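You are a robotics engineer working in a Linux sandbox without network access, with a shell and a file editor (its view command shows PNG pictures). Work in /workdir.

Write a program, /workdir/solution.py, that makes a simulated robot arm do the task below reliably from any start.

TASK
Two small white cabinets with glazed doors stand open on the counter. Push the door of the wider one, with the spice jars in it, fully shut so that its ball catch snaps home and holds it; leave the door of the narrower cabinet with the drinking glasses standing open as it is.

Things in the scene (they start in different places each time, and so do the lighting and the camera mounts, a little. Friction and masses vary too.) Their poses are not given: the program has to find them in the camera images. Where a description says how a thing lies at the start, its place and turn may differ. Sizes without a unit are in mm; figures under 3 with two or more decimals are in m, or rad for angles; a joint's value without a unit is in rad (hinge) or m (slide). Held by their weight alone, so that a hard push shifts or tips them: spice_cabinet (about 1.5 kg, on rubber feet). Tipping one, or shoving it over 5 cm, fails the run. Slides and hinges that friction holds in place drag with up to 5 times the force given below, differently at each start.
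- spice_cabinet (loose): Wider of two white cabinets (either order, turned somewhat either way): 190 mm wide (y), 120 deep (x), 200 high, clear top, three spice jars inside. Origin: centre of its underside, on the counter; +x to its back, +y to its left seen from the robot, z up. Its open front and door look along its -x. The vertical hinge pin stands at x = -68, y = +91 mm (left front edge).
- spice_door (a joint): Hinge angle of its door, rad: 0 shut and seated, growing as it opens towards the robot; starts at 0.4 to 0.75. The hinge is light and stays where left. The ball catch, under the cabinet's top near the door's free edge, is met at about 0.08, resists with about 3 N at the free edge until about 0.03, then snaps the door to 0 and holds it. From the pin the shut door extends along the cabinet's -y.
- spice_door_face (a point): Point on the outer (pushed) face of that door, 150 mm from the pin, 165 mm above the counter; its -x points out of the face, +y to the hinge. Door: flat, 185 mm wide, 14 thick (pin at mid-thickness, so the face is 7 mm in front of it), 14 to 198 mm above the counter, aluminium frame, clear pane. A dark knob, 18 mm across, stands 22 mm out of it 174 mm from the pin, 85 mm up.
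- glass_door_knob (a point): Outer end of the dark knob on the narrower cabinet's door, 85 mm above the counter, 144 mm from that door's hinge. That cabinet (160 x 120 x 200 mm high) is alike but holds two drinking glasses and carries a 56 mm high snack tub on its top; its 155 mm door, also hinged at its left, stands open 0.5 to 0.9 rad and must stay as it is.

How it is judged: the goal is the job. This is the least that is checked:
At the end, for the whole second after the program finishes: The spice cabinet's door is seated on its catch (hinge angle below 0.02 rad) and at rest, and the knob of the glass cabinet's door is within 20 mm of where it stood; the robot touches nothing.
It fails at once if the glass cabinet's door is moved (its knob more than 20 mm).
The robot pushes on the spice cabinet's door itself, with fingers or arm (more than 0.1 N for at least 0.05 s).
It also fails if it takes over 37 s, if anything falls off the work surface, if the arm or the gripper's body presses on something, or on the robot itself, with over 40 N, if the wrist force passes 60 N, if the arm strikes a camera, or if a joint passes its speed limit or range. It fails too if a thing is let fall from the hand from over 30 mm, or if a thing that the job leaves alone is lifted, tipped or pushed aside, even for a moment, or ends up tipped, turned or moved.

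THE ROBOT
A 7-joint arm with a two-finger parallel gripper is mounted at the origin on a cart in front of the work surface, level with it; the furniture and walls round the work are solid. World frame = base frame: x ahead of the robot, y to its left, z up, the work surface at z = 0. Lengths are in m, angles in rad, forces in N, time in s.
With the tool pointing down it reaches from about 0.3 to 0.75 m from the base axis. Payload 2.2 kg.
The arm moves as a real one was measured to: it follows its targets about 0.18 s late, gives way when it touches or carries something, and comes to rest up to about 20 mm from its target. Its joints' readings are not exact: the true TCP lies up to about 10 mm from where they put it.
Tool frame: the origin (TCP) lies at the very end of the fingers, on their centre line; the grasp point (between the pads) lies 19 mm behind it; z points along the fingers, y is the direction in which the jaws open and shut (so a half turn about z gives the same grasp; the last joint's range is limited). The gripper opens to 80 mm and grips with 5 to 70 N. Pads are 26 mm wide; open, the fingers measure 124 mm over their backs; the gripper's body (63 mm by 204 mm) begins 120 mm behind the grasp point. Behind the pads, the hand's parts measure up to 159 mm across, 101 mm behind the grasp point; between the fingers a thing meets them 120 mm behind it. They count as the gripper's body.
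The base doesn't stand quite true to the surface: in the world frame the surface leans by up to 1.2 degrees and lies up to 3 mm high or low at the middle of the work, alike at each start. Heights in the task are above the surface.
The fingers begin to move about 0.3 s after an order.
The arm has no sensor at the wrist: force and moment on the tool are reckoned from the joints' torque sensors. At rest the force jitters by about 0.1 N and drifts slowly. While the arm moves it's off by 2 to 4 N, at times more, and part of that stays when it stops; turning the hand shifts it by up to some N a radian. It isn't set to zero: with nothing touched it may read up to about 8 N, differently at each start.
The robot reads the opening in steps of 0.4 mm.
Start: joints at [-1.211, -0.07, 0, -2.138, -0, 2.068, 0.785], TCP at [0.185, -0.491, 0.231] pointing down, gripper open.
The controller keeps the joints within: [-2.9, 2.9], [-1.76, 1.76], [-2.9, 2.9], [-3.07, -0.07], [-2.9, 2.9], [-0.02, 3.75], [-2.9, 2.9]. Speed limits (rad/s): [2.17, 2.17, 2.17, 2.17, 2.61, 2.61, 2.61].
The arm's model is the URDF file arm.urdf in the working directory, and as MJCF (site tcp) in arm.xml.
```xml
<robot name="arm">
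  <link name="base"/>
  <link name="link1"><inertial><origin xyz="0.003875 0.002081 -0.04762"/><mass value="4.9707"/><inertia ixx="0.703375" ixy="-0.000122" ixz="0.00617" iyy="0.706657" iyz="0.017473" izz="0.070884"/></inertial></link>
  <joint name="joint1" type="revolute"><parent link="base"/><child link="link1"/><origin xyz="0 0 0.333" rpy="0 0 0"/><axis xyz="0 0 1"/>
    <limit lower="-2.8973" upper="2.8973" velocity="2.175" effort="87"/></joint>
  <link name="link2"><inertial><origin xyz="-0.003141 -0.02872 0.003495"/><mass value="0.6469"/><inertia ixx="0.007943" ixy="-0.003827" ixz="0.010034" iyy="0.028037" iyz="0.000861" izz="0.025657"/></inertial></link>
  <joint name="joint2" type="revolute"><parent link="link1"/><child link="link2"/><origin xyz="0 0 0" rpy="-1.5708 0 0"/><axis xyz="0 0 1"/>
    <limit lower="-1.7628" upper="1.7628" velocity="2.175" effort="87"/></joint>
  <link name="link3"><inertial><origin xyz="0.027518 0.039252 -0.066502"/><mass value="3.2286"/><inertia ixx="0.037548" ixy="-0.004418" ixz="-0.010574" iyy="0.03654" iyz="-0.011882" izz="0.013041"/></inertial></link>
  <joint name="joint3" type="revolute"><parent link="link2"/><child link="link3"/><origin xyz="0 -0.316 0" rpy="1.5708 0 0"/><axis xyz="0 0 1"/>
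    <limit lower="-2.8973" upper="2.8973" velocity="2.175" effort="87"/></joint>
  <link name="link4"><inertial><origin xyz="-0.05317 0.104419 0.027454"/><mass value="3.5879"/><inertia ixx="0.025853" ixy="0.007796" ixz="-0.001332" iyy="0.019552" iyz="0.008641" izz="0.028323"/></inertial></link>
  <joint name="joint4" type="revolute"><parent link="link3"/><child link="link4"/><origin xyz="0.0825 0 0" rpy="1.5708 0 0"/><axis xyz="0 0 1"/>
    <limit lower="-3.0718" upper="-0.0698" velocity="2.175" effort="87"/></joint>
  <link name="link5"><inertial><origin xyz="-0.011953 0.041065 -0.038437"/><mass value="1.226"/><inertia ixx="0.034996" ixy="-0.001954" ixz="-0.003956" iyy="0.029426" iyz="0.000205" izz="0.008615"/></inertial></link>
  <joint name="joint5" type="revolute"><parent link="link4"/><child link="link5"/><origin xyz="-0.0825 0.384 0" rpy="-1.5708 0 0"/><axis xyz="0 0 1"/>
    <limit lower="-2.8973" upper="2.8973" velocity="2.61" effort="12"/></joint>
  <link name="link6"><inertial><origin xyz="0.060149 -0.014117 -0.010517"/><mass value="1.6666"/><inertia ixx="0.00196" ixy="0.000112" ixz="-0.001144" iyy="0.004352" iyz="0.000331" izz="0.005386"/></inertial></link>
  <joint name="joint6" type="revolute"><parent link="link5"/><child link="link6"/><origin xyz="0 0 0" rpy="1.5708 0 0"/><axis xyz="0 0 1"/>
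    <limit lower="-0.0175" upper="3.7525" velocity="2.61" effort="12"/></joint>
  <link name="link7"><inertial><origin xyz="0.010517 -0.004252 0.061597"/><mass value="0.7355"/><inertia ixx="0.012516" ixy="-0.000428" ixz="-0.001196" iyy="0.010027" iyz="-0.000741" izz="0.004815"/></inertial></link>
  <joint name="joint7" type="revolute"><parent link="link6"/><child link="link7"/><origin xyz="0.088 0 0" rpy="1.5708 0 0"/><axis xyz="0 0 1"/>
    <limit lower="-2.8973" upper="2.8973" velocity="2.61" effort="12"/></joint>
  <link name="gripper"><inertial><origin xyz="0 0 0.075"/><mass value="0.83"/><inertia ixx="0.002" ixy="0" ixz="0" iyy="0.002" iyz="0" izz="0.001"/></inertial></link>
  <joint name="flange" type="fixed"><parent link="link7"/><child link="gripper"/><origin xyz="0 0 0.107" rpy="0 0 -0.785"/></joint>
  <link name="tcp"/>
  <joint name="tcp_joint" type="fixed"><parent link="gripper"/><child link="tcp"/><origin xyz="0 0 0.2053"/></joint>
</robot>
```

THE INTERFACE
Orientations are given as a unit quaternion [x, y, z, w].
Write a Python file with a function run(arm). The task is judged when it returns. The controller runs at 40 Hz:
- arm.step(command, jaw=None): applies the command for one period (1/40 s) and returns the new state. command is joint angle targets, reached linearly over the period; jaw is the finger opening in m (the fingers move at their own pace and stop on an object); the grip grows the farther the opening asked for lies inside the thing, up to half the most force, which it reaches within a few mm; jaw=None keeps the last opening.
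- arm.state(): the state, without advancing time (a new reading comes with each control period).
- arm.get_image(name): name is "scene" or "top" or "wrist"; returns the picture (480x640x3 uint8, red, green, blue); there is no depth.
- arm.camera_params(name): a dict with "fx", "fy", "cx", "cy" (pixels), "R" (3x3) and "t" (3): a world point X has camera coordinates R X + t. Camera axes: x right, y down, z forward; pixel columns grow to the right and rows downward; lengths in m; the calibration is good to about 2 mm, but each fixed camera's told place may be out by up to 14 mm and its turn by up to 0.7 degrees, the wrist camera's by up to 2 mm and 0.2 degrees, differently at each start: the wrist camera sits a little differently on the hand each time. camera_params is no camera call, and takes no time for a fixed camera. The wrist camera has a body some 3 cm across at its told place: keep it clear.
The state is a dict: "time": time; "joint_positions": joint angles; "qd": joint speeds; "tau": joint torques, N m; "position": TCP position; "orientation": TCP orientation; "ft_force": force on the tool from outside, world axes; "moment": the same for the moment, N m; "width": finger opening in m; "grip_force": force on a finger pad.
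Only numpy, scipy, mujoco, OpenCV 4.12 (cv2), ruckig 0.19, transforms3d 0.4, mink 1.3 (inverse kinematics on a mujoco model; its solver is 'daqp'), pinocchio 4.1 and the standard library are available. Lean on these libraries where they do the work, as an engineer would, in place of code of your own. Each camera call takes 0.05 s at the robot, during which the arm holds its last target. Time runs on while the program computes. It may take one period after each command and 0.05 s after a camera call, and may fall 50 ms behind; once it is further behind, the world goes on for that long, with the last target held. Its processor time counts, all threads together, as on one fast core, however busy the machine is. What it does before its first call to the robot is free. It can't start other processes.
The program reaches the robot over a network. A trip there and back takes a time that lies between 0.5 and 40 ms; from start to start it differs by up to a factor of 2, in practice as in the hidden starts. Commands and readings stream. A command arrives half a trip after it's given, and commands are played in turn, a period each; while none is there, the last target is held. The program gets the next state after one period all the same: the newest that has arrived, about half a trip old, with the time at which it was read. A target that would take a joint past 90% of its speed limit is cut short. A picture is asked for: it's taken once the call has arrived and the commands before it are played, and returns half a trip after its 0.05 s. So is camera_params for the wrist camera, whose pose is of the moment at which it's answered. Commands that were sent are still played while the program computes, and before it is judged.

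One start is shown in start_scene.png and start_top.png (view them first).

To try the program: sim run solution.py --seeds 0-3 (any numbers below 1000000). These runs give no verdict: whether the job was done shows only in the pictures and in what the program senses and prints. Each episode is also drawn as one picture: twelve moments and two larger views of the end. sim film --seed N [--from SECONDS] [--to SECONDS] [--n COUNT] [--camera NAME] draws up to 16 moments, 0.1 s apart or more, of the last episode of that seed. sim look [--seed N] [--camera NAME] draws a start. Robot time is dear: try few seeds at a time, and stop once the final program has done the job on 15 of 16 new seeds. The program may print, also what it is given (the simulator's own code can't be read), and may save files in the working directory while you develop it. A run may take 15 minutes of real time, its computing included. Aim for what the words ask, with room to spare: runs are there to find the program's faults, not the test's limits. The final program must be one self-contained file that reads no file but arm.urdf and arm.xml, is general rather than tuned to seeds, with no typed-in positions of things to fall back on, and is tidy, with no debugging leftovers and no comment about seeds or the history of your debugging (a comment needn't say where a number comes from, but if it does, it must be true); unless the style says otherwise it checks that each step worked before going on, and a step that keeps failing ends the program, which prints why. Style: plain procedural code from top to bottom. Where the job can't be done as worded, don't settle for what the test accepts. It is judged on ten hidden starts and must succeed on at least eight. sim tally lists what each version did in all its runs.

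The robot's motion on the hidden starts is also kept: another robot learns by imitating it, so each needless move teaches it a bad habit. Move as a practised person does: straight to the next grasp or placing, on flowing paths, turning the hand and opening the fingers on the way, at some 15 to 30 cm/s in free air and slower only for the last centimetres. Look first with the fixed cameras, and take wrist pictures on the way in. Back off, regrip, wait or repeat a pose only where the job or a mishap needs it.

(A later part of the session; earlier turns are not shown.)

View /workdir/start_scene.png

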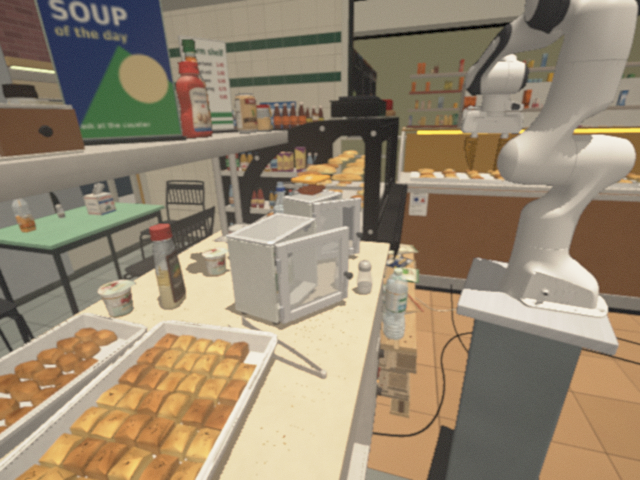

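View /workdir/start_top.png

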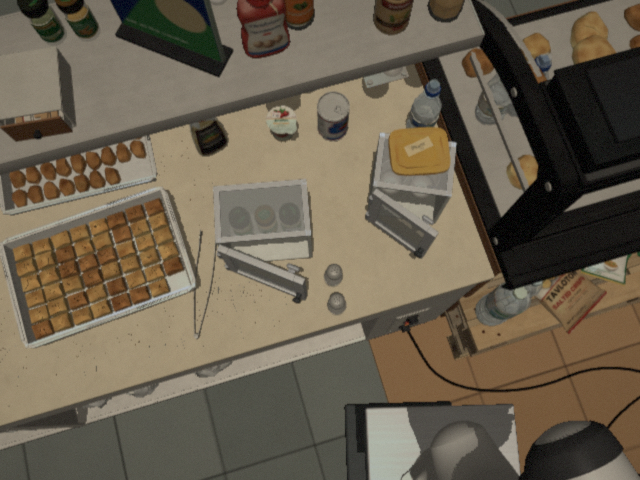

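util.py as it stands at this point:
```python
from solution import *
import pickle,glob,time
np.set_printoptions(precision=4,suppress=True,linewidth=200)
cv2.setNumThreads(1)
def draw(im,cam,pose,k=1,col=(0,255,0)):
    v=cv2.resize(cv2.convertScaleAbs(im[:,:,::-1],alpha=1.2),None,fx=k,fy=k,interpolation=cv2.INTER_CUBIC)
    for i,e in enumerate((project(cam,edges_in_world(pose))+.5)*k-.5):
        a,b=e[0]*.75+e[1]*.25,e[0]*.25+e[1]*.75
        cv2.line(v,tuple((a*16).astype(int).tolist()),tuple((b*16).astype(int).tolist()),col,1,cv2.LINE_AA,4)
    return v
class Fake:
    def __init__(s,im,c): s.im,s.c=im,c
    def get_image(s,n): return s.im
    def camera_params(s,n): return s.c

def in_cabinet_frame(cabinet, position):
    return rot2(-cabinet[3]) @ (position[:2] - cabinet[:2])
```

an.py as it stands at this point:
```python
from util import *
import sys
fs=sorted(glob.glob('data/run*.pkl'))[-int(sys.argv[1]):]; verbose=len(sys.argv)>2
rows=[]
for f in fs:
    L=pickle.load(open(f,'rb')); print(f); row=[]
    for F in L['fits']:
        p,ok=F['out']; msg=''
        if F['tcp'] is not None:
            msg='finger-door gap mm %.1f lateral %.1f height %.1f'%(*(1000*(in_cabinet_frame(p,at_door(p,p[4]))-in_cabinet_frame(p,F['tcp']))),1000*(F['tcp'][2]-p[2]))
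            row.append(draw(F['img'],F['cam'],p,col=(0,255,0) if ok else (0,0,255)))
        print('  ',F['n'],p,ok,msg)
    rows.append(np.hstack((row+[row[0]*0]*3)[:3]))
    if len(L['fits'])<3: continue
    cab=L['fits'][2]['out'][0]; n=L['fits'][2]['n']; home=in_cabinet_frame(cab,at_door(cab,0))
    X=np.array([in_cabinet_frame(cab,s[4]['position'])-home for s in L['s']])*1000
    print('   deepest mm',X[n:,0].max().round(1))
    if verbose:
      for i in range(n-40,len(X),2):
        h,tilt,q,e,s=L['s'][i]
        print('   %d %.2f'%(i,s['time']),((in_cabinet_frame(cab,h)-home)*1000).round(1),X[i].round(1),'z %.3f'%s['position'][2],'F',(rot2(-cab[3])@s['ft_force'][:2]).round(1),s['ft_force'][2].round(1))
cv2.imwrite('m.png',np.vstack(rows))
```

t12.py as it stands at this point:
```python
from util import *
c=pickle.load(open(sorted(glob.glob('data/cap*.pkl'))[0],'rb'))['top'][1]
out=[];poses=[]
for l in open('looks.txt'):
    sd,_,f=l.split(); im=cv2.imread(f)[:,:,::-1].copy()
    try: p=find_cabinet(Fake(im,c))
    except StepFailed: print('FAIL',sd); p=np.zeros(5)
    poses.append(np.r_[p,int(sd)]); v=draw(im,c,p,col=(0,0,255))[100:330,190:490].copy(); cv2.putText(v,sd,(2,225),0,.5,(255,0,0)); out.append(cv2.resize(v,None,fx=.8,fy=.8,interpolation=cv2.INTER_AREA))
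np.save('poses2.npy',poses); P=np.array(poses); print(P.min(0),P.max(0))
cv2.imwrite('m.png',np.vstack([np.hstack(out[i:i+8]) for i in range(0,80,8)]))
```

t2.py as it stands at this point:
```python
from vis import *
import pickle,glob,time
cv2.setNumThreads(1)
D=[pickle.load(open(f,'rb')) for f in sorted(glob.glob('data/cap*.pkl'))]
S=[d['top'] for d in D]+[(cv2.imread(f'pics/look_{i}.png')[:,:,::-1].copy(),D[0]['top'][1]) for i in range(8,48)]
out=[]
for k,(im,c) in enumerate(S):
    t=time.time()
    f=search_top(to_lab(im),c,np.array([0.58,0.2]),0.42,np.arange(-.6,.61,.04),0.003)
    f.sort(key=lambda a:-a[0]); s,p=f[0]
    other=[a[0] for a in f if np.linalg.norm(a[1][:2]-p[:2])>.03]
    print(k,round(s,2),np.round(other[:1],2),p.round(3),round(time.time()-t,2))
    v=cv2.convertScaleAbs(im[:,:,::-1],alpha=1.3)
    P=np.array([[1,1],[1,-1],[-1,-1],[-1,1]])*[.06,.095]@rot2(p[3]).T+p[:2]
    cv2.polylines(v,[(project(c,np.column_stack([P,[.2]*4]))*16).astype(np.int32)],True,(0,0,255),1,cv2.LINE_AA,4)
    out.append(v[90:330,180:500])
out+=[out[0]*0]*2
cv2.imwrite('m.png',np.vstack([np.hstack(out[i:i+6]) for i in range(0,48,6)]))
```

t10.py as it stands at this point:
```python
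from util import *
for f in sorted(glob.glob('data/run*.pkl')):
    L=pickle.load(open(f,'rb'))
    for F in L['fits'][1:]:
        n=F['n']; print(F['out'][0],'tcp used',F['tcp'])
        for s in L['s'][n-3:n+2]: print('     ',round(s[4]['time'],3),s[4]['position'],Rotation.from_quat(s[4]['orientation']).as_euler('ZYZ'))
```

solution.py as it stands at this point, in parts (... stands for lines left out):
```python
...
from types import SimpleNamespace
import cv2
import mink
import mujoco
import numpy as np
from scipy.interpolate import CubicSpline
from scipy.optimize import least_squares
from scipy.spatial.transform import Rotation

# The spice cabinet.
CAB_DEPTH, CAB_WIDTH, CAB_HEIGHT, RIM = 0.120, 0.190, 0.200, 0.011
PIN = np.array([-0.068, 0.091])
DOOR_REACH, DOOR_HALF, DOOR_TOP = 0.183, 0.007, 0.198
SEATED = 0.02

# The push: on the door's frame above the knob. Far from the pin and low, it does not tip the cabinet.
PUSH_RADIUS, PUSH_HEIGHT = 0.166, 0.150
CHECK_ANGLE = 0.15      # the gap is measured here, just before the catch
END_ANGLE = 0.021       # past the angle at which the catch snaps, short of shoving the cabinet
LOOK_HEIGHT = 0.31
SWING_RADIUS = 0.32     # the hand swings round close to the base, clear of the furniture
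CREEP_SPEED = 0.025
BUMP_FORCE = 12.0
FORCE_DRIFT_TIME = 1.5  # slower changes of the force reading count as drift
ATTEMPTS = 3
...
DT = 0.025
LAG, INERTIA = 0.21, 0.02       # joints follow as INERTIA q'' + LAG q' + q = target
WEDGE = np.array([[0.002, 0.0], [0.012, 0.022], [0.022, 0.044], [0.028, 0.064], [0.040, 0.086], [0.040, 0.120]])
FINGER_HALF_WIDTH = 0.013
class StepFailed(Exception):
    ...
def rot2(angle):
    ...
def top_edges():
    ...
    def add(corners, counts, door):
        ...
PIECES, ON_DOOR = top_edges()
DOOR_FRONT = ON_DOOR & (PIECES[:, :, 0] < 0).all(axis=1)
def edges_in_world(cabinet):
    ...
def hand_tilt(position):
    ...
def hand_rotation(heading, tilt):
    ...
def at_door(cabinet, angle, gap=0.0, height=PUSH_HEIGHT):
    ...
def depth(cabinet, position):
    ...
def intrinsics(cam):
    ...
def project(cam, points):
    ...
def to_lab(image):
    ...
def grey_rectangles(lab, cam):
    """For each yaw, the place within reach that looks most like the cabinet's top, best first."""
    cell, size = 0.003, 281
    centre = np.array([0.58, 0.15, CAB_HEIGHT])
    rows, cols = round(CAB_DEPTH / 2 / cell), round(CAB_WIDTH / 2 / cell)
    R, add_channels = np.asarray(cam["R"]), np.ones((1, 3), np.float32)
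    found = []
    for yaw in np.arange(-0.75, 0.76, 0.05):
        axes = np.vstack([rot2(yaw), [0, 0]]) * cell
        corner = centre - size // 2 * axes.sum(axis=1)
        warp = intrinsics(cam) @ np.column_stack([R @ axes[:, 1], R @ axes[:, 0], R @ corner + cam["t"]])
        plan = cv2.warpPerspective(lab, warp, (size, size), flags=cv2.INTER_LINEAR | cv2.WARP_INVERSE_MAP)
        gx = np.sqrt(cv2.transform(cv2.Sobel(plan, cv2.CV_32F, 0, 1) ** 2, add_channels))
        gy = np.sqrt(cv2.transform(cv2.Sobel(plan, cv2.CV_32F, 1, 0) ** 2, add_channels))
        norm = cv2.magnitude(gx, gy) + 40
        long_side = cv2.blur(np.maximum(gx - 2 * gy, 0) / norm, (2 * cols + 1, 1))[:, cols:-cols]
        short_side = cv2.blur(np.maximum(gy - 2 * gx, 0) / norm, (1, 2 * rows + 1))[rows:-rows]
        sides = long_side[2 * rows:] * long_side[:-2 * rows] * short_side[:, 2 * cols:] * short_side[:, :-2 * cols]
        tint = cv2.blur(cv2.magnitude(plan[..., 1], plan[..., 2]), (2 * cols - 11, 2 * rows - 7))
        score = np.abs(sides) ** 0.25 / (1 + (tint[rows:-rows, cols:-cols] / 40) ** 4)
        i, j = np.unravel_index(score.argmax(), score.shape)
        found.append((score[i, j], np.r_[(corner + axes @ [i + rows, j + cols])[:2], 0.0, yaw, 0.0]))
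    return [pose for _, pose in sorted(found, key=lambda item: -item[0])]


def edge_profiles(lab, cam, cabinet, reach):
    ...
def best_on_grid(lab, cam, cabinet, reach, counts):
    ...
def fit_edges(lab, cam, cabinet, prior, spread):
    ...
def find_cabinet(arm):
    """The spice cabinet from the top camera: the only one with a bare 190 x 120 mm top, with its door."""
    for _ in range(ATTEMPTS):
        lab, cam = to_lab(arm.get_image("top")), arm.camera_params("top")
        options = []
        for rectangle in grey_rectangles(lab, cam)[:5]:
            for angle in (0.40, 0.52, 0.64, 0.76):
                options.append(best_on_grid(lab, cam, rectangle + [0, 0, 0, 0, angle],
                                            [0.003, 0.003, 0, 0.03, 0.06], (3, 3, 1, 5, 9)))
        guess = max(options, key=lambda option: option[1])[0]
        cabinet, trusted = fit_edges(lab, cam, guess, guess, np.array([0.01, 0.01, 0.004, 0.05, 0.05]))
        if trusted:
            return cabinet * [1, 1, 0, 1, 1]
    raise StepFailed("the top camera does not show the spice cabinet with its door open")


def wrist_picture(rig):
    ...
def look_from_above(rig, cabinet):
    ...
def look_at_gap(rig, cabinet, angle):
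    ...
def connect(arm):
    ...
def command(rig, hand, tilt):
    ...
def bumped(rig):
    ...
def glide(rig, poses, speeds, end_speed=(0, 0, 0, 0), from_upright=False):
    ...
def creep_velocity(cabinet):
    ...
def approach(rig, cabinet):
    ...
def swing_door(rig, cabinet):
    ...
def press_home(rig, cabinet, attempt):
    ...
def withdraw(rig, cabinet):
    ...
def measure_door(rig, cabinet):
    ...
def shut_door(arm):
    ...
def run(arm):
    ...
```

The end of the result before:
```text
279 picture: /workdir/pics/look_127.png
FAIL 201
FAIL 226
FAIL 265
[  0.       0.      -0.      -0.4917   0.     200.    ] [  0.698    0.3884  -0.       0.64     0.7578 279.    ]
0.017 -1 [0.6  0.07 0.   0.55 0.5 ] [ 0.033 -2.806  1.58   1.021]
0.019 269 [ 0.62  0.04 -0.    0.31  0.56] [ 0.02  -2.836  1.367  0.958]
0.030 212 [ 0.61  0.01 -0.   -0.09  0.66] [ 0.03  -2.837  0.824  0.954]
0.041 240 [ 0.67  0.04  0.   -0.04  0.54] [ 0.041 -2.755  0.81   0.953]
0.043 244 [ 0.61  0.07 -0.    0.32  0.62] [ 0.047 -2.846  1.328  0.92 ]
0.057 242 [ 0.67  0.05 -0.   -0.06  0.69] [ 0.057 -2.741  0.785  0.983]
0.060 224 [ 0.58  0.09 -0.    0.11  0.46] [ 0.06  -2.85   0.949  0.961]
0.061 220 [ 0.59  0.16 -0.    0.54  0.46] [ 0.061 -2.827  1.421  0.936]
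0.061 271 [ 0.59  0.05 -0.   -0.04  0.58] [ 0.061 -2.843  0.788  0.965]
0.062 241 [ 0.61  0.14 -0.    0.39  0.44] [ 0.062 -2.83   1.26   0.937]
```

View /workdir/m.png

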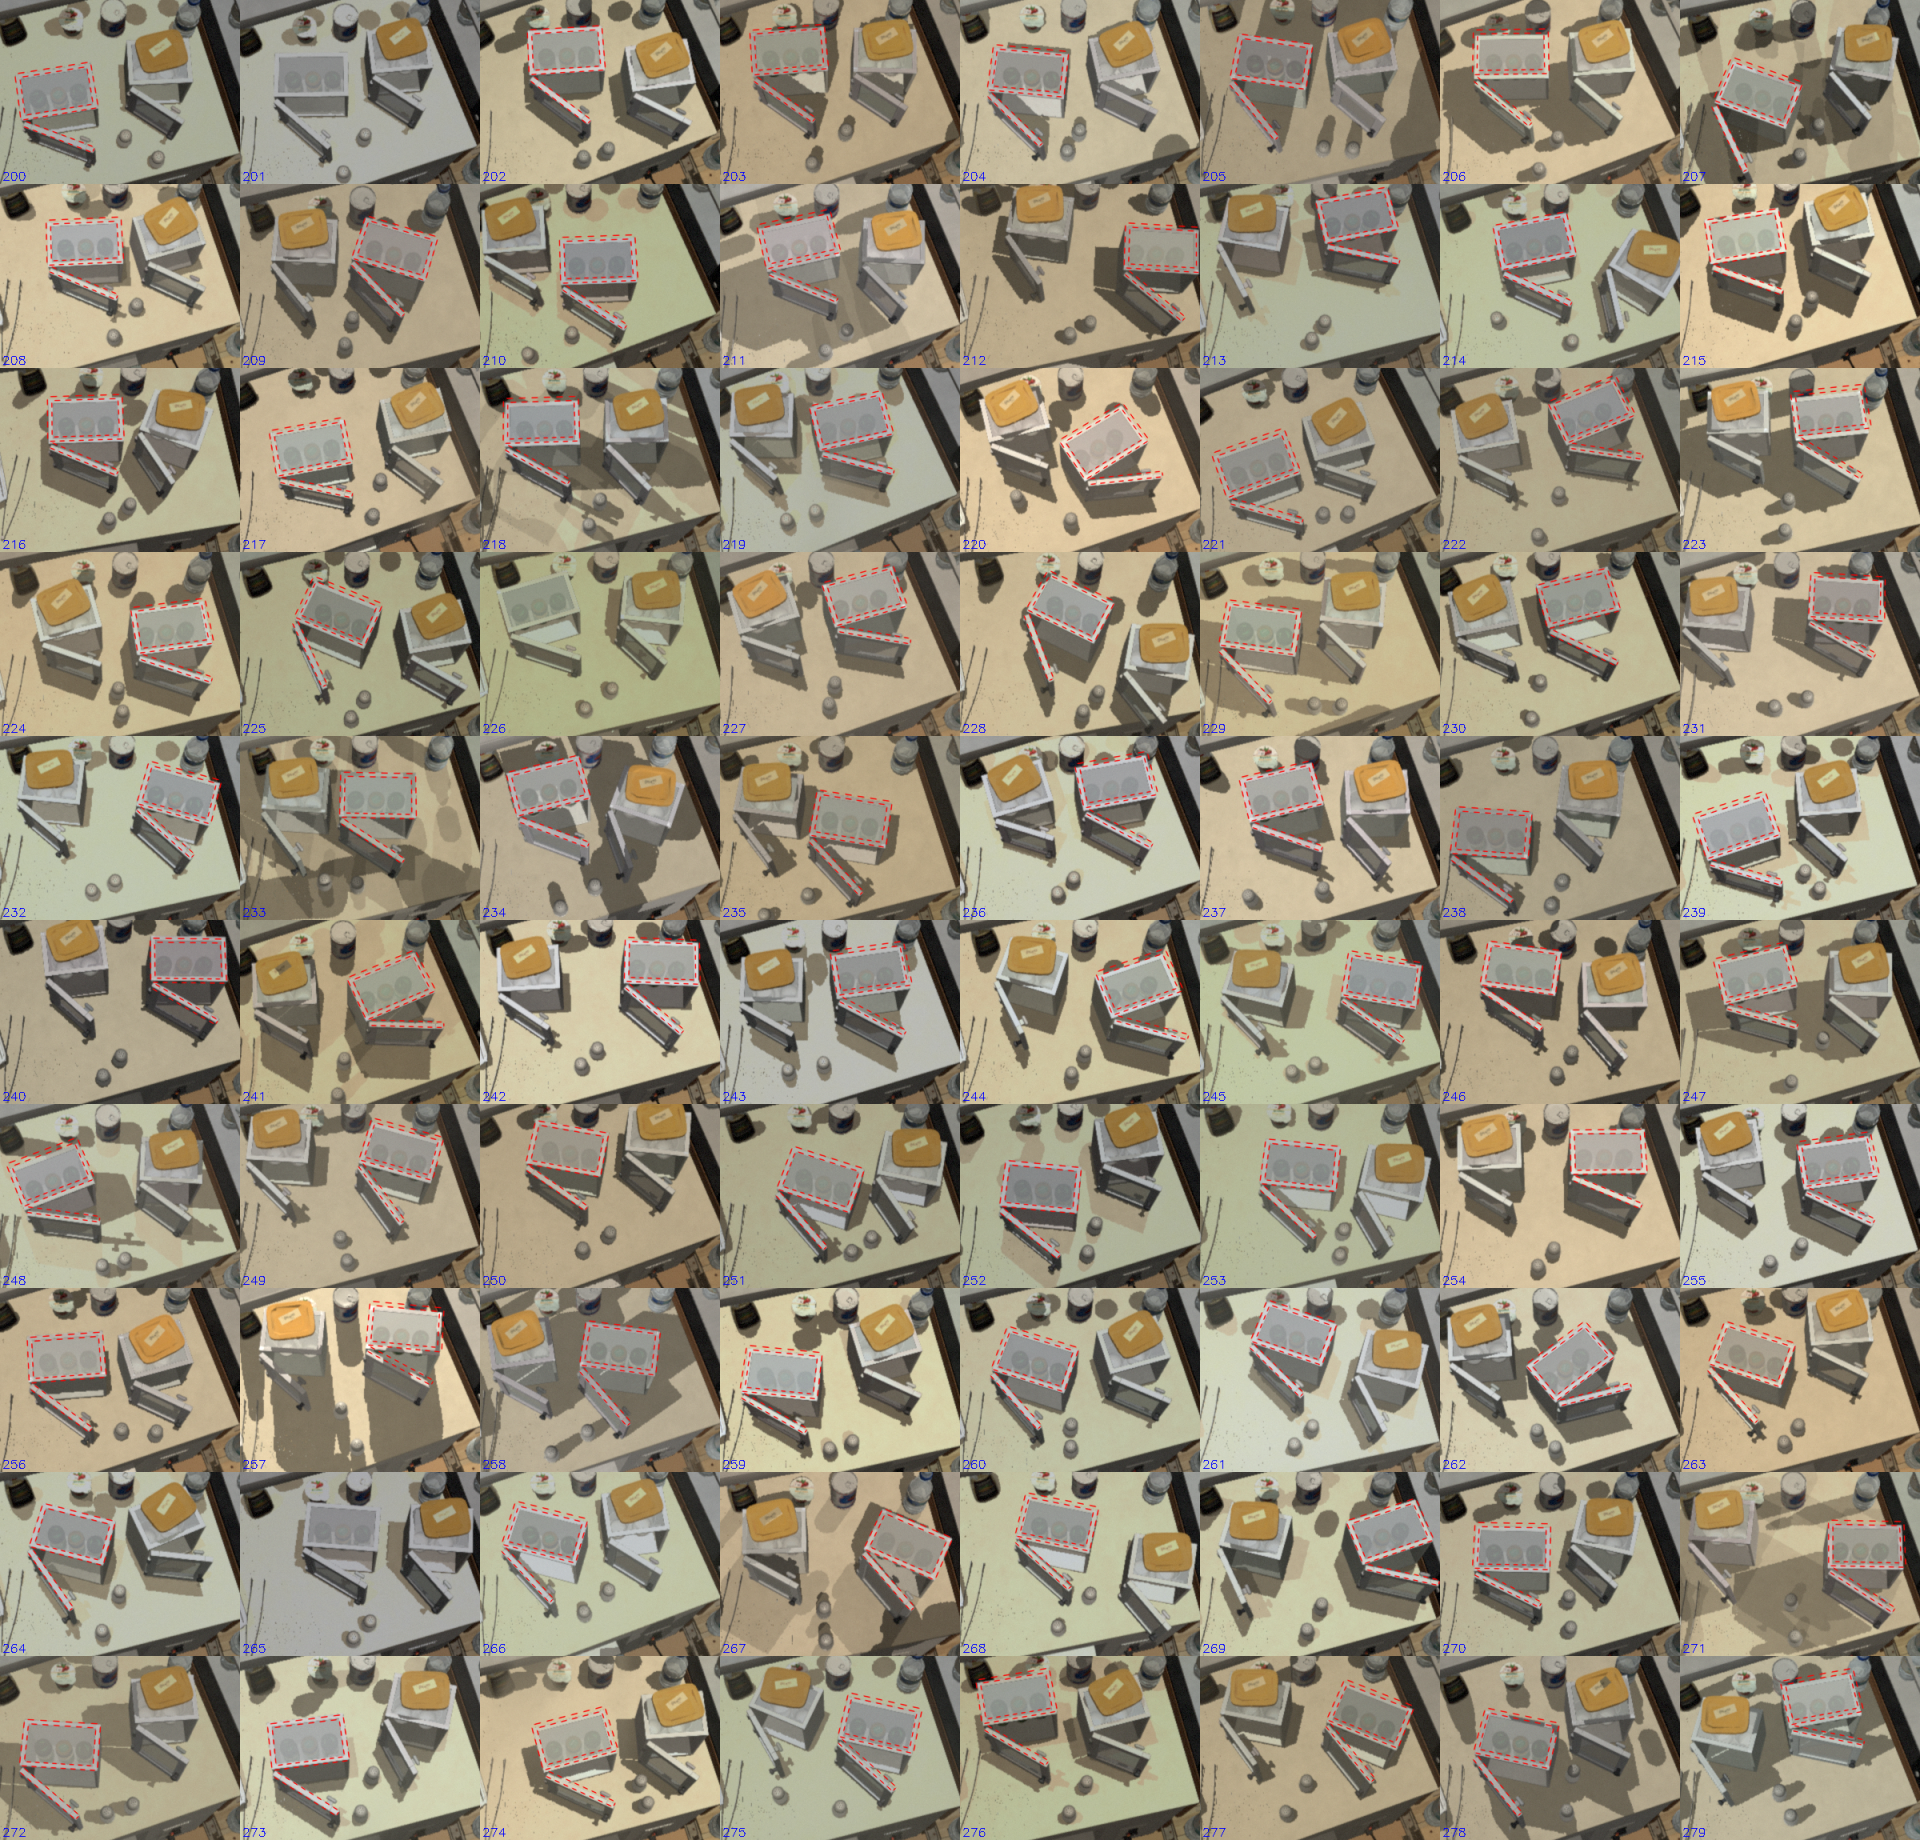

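```bash
cd /workdir; python - <<'E'
s=open('solution.py').read()
def rep(a,b):
    global s
    assert a in s,a
    s=s.replace(a,b)
rep('''        long_side = cv2.blur(np.maximum(gx - 2 * gy, 0) / norm, (2 * cols + 1, 1))[:, cols:-cols]
        short_side = cv2.blur(np.maximum(gy - 2 * gx, 0) / norm, (1, 2 * rows + 1))[rows:-rows]
        sides = long_side[2 * rows:] * long_side[:-2 * rows] * short_side[:, 2 * cols:] * short_side[:, :-2 * cols]
''','''        long_edge = cv2.blur(np.maximum(gx - 2 * gy, 0) / norm, (2 * cols - 3, 1))[:, cols:-cols]
        short_edge = cv2.blur(np.maximum(gy - 2 * gx, 0) / norm, (1, 2 * rows - 3))[rows:-rows]
        # A side shows by the rim's outer edge or its inner one: either can fade with the lighting.
        long_side, short_side = long_edge[rim:] + long_edge[:-rim], short_edge[:, rim:] + short_edge[:, :-rim]
        deep, wide = 2 * rows - rim, 2 * cols - rim
        sides = long_side[deep:] * long_side[:-deep] * short_side[:, wide:] * short_side[:, :-wide]
''')
rep("rows, cols = round(CAB_DEPTH / 2 / cell), round(CAB_WIDTH / 2 / cell)","rows, cols, rim = round(CAB_DEPTH / 2 / cell), round(CAB_WIDTH / 2 / cell), round(RIM / cell)")
rep('''            for angle in (0.40, 0.52, 0.64, 0.76):
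                options.append(best_on_grid(lab, cam, rectangle + [0, 0, 0, 0, angle],
                                            [0.003, 0.003, 0, 0.03, 0.06], (3, 3, 1, 5, 9)))''','''            for angle in (0.42, 0.58, 0.74):
                options.append(best_on_grid(lab, cam, rectangle + [0, 0, 0, 0, angle],
                                            [0.012, 0.012, 0.015, 0.03, 0.08], (9, 9, 3, 3, 9)))''')
rep("fit_edges(lab, cam, guess, guess, np.array([0.01, 0.01, 0.004,","fit_edges(lab, cam, guess, guess, np.array([0.01, 0.01, 0.005,")
open('solution.py','w').write(s)
E
cp poses2.npy old2.npy; cp poses.npy old1.npy
cat > t14.py <<'E'
from util import *
import solution as S
D=[pickle.load(open(f,'rb')) for f in sorted(glob.glob('data/cap*.pkl'))]; c=D[0]['top'][1]
SS=[(k,*d['top']) for k,d in enumerate(D)]+[(92+i,cv2.imread(f'pics/look_{i}.png')[:,:,::-1].copy(),c) for i in range(8,48)]+[(int(l.split()[0]),cv2.imread(l.split()[2])[:,:,::-1].copy(),c) for l in open('looks.txt')]
old=np.vstack([np.load('old1.npy'),np.load('old2.npy')[:,:5]]); out=[]; T=[];M=[]
for (sd,im,c),o in zip(SS,old):
    t=time.time()
    try: p=find_cabinet(Fake(im,c))
    except StepFailed: print('FAIL',sd); p=np.zeros(5)
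    T.append(time.time()-t)
    r=grey_rectangles(to_lab(im),c); near=[np.linalg.norm(x[:2]-p[:2])<.02 and abs(x[3]-p[3])<.06 for x in r]; M.append(near.index(True) if any(near) else 99)
    if (abs(p-o)>[.008,.008,1,.02,.03]).any() or M[-1]>0:
        print(sd,p,o,M[-1]); out.append(draw(im,c,p,2,col=(0,0,255))[200:660,380:980])
print(np.mean(T),np.bincount(M))
out+=[out[0]*0]*(-len(out)%3)
cv2.imwrite('m.png',np.vstack([np.hstack(out[i:i+3]) for i in range(0,len(out),3)]))
E
OMP_NUM_THREADS=1 python t14.py
```

View /workdir/m.png

```text
201 [ 0.6025  0.339  -0.     -0.0052  0.7423] [0. 0. 0. 0. 0.] 0
226 [ 0.6636  0.371  -0.      0.2853  0.6352] [0. 0. 0. 0. 0.] 0
265 [ 0.6434  0.2586 -0.     -0.0991  0.4804] [0. 0. 0. 0. 0.] 0
0.472421994284978 [126]
```

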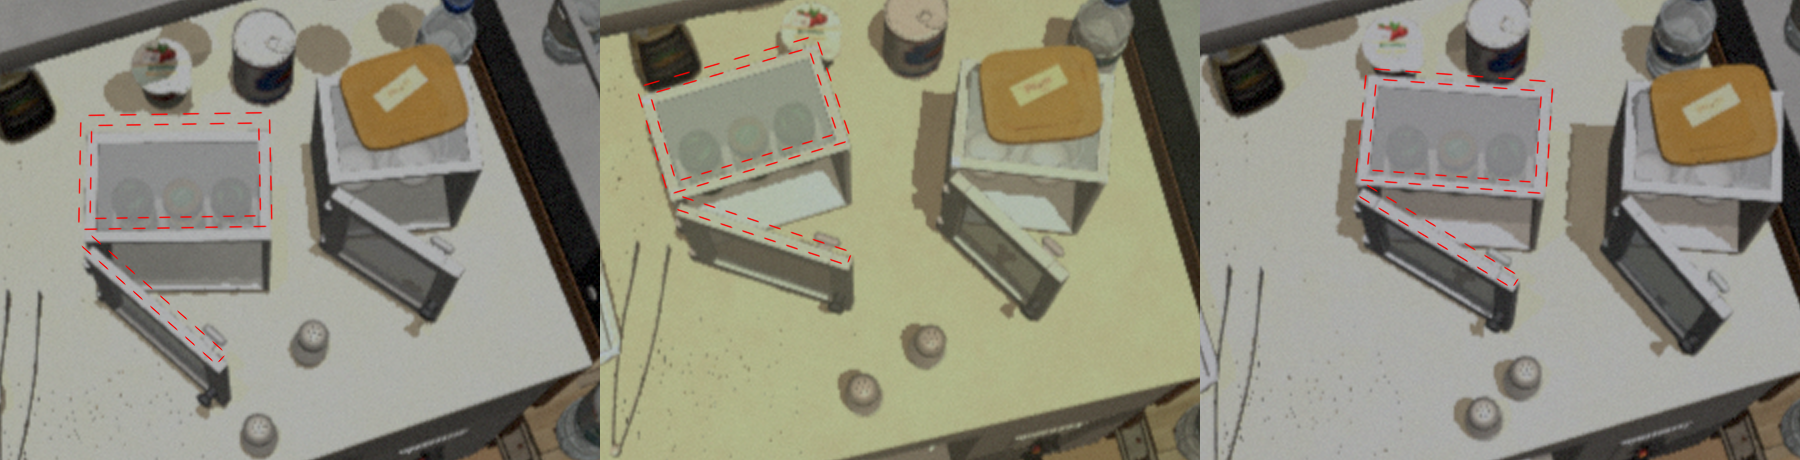

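```bash
cd /workdir; cat > t15.py <<'E'
from util import *
import solution as S
Ls=[pickle.load(open(f,'rb')) for f in sorted(glob.glob('data/run*.pkl'))]
for rim in (.0105,.011,.0115,.012,.0125,.013):
    S.RIM=rim; S.PIECES,_=S.top_edges(); z=[];sc=[]
    for L in Ls:
        zz=[]
        for F in L['fits'][:3]:
            lab=to_lab(F['img']); lab[F['mask']]=np.nan; p0=F['out'][0]
            p,ok=fit_edges(lab,F['cam'],p0,p0,np.array([.02,.02,.02,.05,.05])); zz.append(p[2])
            st,_,_,span=edge_profiles(lab,F['cam'],p,np.zeros(5)); sc.append(np.nanmean(st[22:44,span]))
        z.append(zz)
    print(rim,np.mean(z,0),np.std(z,0),np.reshape(sc,(-1,3)).mean(0))
E
python t15.py
```

```text
0.0105 [-0.0075  0.0052  0.0015] [0.0091 0.0025 0.0014] [0.6394 0.5637 0.505 ]
0.011 [-0.0051  0.0059  0.002 ] [0.0088 0.0025 0.0014] [0.6442 0.6015 0.6052]
0.0115 [-0.0024  0.0066  0.0024] [0.0087 0.0025 0.0014] [0.6418 0.5909 0.6219]
0.012 [0.0004 0.0071 0.0029] [0.0087 0.0025 0.0013] [0.6302 0.5403 0.5681]
0.0125 [0.0028 0.0073 0.0033] [0.0087 0.0024 0.0013] [0.6091 0.4434 0.4534]
0.013 [0.0045 0.0073 0.0036] [0.0088 0.0023 0.0013] [0.571  0.3451 0.3159]
```

```bash
cd /workdir; sed -i 's/0.120, 0.190, 0.200, 0.011$/0.120, 0.190, 0.200, 0.0113/' solution.py; cat solution.py dev.py > d.py; sim run d.py --seeds 269,201,257,262,233; python an.py 5; python - <<'E'
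import cv2
m=cv2.imread('/workdir/m.png'); cv2.imwrite('/workdir/m.png',cv2.resize(m,None,fx=.75,fy=.75,interpolation=cv2.INTER_AREA))
E
```

View /workdir/m.png

```text
seed 269: ran (8.8 s, 0.23 s of it while the program computed)
  peaks (forces smoothed over 0.04 s; joint_speed as a share of its limit): {'wrist_N': 5.28, 'joint_speed': 0.43}
  printed:
    spice cabinet at (0.616, -0.004), yaw 0.33, door 0.57 rad
    push 1: door at 0.003 rad
    /workdir/data/run1799223069.66.pkl
seed 201: ran (10.28 s, 0.32 s of it while the program computed)
  peaks (forces smoothed over 0.04 s; joint_speed as a share of its limit): {'wrist_N': 4.72, 'joint_speed': 0.5}
  printed:
    spice cabinet at (0.607, 0.307), yaw -0.05, door 0.74 rad
    push 1: door at 0.001 rad
    /workdir/data/run1799223087.34.pkl
seed 257: ran (8.64 s, 0.33 s of it while the program computed)
  peaks (forces smoothed over 0.04 s; joint_speed as a share of its limit): {'wrist_N': 6.45, 'joint_speed': 0.47}
  printed:
    spice cabinet at (0.658, 0.059), yaw -0.18, door 0.42 rad
    push 1: door at 0.004 rad
    /workdir/data/run1799223081.97.pkl
seed 262: ran (8.89 s, 0.38 s of it while the program computed)
  peaks (forces smoothed over 0.04 s; joint_speed as a share of its limit): {'wrist_N': 5.95, 'joint_speed': 0.45}
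  printed:
    spice cabinet at (0.589, 0.145), yaw 0.62, door 0.43 rad
    push 1: door at 0.003 rad
    /workdir/data/run1799223068.53.pkl
seed 233: ran (9.13 s, 0.12 s of it while the program computed)
  peaks (forces smoothed over 0.04 s; joint_speed as a share of its limit): {'wrist_N': 5.96, 'joint_speed': 0.48}
  printed:
    spice cabinet at (0.622, 0.170), yaw -0.00, door 0.57 rad
    push 1: door at 0.000 rad
    /workdir/data/run1799223102.51.pkl
seed 201 drawn, picture: /workdir/pics/film_22_201.png
seed 233 drawn, picture: /workdir/pics/film_22_233.png
seed 257 drawn, picture: /workdir/pics/film_22_257.png
seed 262 drawn, picture: /workdir/pics/film_22_262.png
seed 269 drawn, picture: /workdir/pics/film_22_269.png
5 run
data/run1799223068.53.pkl
   0 [0.5714 0.1685 0.0009 0.6158 0.4176] True 
   113 [ 0.5887  0.1454 -0.0022  0.621   0.4256] True finger-door gap mm 37.7 lateral -33.5 height 319.8
   192 [ 0.5859  0.1557 -0.0007  0.6328  0.2229] True finger-door gap mm 3.2 lateral 11.7 height 149.3
   279 [ 0.5869  0.153  -0.0029  0.6314  0.0027] True finger-door gap mm 39.0 lateral -4.1 height 217.2
   deepest mm 0.4
data/run1799223069.66.pkl
   0 [ 0.6134  0.0196 -0.003   0.3324  0.5639] True 
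   99 [ 0.6157 -0.0044 -0.0028  0.3324  0.5709] True finger-door gap mm 32.7 lateral -29.4 height 317.1
   192 [ 0.6168  0.0068 -0.0013  0.341   0.2213] True finger-door gap mm 2.0 lateral 11.6 height 147.4
   281 [ 0.6169  0.0037 -0.004   0.3398  0.0033] True finger-door gap mm 39.2 lateral -4.6 height 217.7
   deepest mm 1.0
data/run1799223081.97.pkl
   0 [ 0.6415  0.0717  0.0089 -0.1844  0.4182] True 
   117 [ 0.658   0.0592  0.007  -0.1782  0.4168] True finger-door gap mm 47.7 lateral -7.8 height 313.3
   195 [ 0.6533  0.071   0.0036 -0.1709  0.1705] True finger-door gap mm -0.6 lateral 10.6 height 153.5
   271 [ 0.6547  0.0676  0.0039 -0.1629  0.0039] True finger-door gap mm 43.5 lateral -4.6 height 213.5
   deepest mm 2.9
data/run1799223087.34.pkl
   0 [ 0.5991  0.3198 -0.0063 -0.0434  0.7437] True 
   154 [ 0.6071  0.3068  0.0085 -0.0518  0.7351] True finger-door gap mm 26.3 lateral -18.4 height 311.5
   261 [ 0.5996  0.3133  0.0011 -0.0405  0.1834] True finger-door gap mm -1.9 lateral 7.7 height 161.3
   337 [ 0.6014  0.3114  0.0018 -0.0381  0.0013] True finger-door gap mm 43.1 lateral -3.3 height 213.4
   deepest mm 3.6
data/run1799223102.51.pkl
   0 [ 0.6095  0.1973 -0.0029  0.0046  0.5739] True 
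   129 [ 0.6218  0.17    0.0052 -0.0006  0.5743] True finger-door gap mm 36.4 lateral -27.5 height 316.8
   223 [0.6151 0.1797 0.0001 0.0078 0.1839] True finger-door gap mm -0.6 lateral 9.8 height 154.5
   299 [ 0.6176  0.1766 -0.      0.0082  0.0003] True finger-door gap mm 43.8 lateral -3.6 height 213.3
   deepest mm 2.9
```

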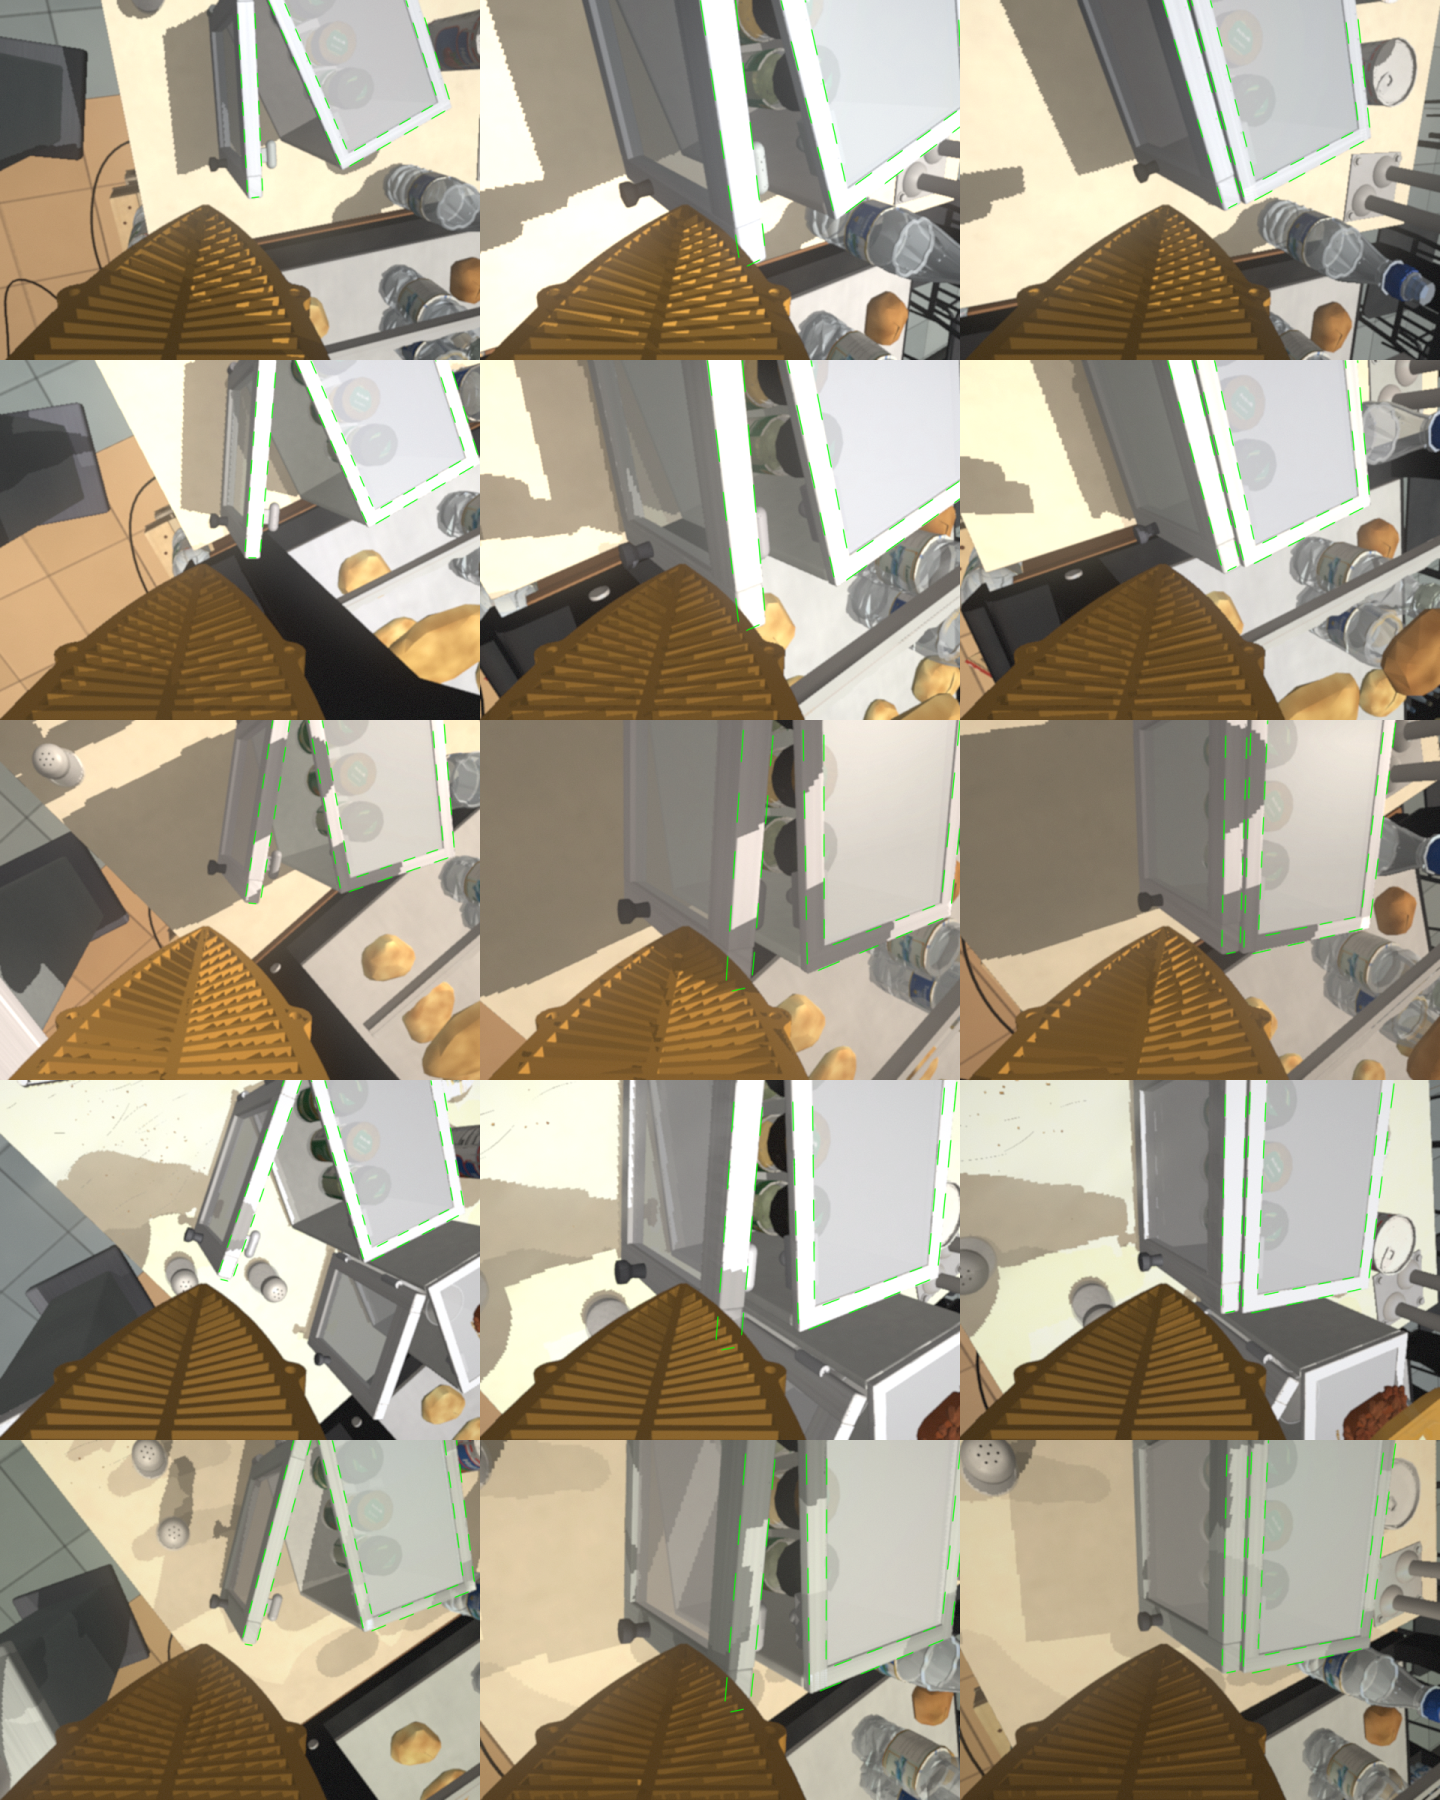

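```bash
cd /workdir; python - <<'E'
from util import *
L=pickle.load(open('data/run1799223069.66.pkl','rb'))
for s in L['s'][70::6]: print(round(s[4]['time'],2),s[4]['position'].round(3),s[4]['ft_force'].round(1),s[4]['moment'].round(2),((s[3]-s[4]['joint_positions'])*1000).round(0))
E
sim film --seed 269 --from 3 --to 8 --n 6 --camera top
```

View /workdir/pics/film_22_269.png

```text
1.97 [ 0.281 -0.162  0.313] [ 0.7 -5.6 -4.2] [-0.46  0.28 -0.22] [-7. 29. -5. 28. -3. -7. -5.]
2.12 [ 0.311 -0.135  0.319] [ 0.  -6.2 -3.8] [-0.47  0.15  0.1 ] [-1. 45. -4. 40. -1. -9. -0.]
2.27 [ 0.348 -0.117  0.326] [ 2.3 -5.8 -3.6] [-0.58 -0.04  0.05] [  6.  41.  -3.  33.   7. -12.   3.]
2.42 [ 0.384 -0.104  0.327] [ 2.7 -7.2 -0.9] [-0.16  0.09  0.51] [  9.  18.  -1.  16.  18. -10.   1.]
2.57 [ 0.415 -0.09   0.32 ] [ 3.5 -4.9 -1.4] [-0.17  0.03  0.42] [10. -9. -0.  3. 13. -6. -1.]
2.83 [ 0.444 -0.078  0.31 ] [ 3.3 -5.2 -3.2] [-0.39 -0.15  0.59] [  9. -24.  -0. -15.  10.   6.  -8.]
2.98 [ 0.447 -0.077  0.31 ] [ 2.9 -5.1 -0.9] [-0.33  0.02  0.52] [ 10. -21.  -1. -32.  13.  28. -16.]
3.12 [ 0.451 -0.077  0.296] [ 1.9 -4.6 -0.8] [-0.33  0.03  0.6 ] [  5. -26.   0. -31.   9.  15.  -9.]
3.27 [ 0.449 -0.077  0.268] [ 3.8 -5.8 -2.6] [-0.39  0.06  0.53] [ -3. -30.   4. -16.   7.  -5.  -5.]
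3.42 [ 0.446 -0.079  0.241] [ 4.7 -4.8 -1.8] [-0.32  0.2   0.27] [-10. -25.   8.  -5.   6. -11.  -5.]
3.58 [ 0.443 -0.085  0.217] [ 3.7 -5.3 -1.4] [-0.34  0.31  0.41] [-7. -8.  8.  1.  3. -8. -2.]
3.73 [ 0.441 -0.09   0.198] [ 2.3 -6.5 -1.6] [-0.4   0.41  0.66] [-3. 20.  7. 12.  1. -2.  1.]
3.88 [ 0.445 -0.093  0.178] [ 3.8 -5.9 -1.2] [-0.32  0.53  0.46] [-4. 32.  7. 19.  0. -1.  1.]
4.03 [ 0.453 -0.097  0.162] [ 3.7 -5.7 -2.1] [-0.44  0.44  0.43] [ 2. 22.  6. 12.  2.  3.  1.]
4.17 [ 0.465 -0.101  0.15 ] [ 3.7 -6.9 -2. ] [-0.49  0.49  0.59] [ 7.  8.  2.  8. -4. -1.  7.]
4.33 [ 0.475 -0.102  0.145] [ 4.3 -5.2 -1.9] [-0.43  0.55  0.27] [  1.   7.   0.  13. -21.  -5.  19.]
4.47 [ 0.486 -0.102  0.146] [ 5.  -4.9 -1. ] [-0.36  0.74  0.11] [ -0.  14.   0.  11. -11.   9.  13.]
4.62 [ 0.5   -0.105  0.149] [ 5.1 -5.  -1.2] [-0.44  0.56  0.17] [  5.  16.   1.   6.  19.  14. -13.]
4.78 [ 0.511 -0.107  0.149] [ 4.6 -6.2 -2.5] [-0.69  0.33  0.38] [ 4. 11.  1.  4. 12.  8. -9.]
4.92 [ 0.522 -0.107  0.147] [ 3.7 -6.1 -2.4] [-0.66  0.44  0.53] [ 1.  2.  0.  3.  6. -1. -4.]
5.08 [ 0.531 -0.108  0.146] [ 2.5 -6.9 -2.3] [-0.64  0.57  0.85] [ -0.  -4.  -1.   2.   6. -10.  -5.]
5.29 [ 0.541 -0.107  0.146] [ 3.7 -7.9 -2.7] [-0.8   0.36  0.85] [ -0.  -6.  -1.   1.  10. -14. -11.]
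5.44 [ 0.543 -0.106  0.146] [ 3.1 -7.6 -2.9] [-0.84  0.44  0.81] [  1.  -4.  -1.   2.   6. -10.  -6.]
5.59 [ 0.546 -0.104  0.147] [ 4.5 -6.9 -3.2] [-0.85  0.31  0.57] [ 0. -0. -0.  2.  3. -5. -2.]
5.74 [ 0.549 -0.101  0.148] [ 5.  -7.2 -2.3] [-0.78  0.41  0.6 ] [-0.  1. -0.  2.  2. -4. -2.]
5.89 [ 0.552 -0.099  0.147] [ 5.4 -6.6 -2.1] [-0.75  0.42  0.46] [-1. -0. -0.  1.  2. -3. -2.]
6.04 [ 0.555 -0.097  0.147] [ 4.6 -7.3 -2.3] [-1.04  0.59  0.3 ] [-0. -1. -0.  0.  1. -3. -1.]
6.19 [ 0.556 -0.097  0.146] [ 2.3 -8.2 -1.3] [-1.28  1.06  0.09] [ 3.  3.  0.  6.  1. -2.  2.]
6.34 [ 0.557 -0.097  0.146] [ 2.7 -8.8 -2.1] [-1.38  1.09  0.09] [ 6.  7.  0. 11.  2. -2.  3.]
6.49 [ 0.561 -0.095  0.146] [ 4.4 -7.3 -1.9] [-0.98  0.83  0.25] [ 5.  2.  0.  5.  2. -0.  2.]
6.64 [ 0.566 -0.09   0.147] [ 3.6 -7.9 -0.3] [-1.33  1.05  0.05] [-4. -7. -0. -7. -2. -2.  0.]
6.79 [ 0.566 -0.09   0.147] [ 6.4 -5.9 -3. ] [-0.7   0.45  0.33] [ -9. -26.  -0. -17. -17.  -7.   9.]
6.94 [ 0.564 -0.092  0.157] [ 7.  -5.3 -4. ] [-0.71  0.16  0.41] [-13. -49.  -1. -36. -33. -11.  36.]
7.09 [ 0.553 -0.099  0.18 ] [ 6.  -3.8 -2.9] [-0.65  0.11  0.14] [  1. -38.  -1. -43.  -1.  15.  17.]
7.24 [ 0.537 -0.104  0.204] [ 5.  -6.  -1.2] [-0.71  0.18  0.37] [  7.  -6.  -1. -28.  -8.  27.  18.]
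7.39 [ 0.527 -0.103  0.214] [ 5.5 -6.2 -2.1] [-0.77  0.04  0.5 ] [ -2.  15.  -0.  -3. -27.   7.  27.]
picture: /workdir/pics/part_1_269.png
```

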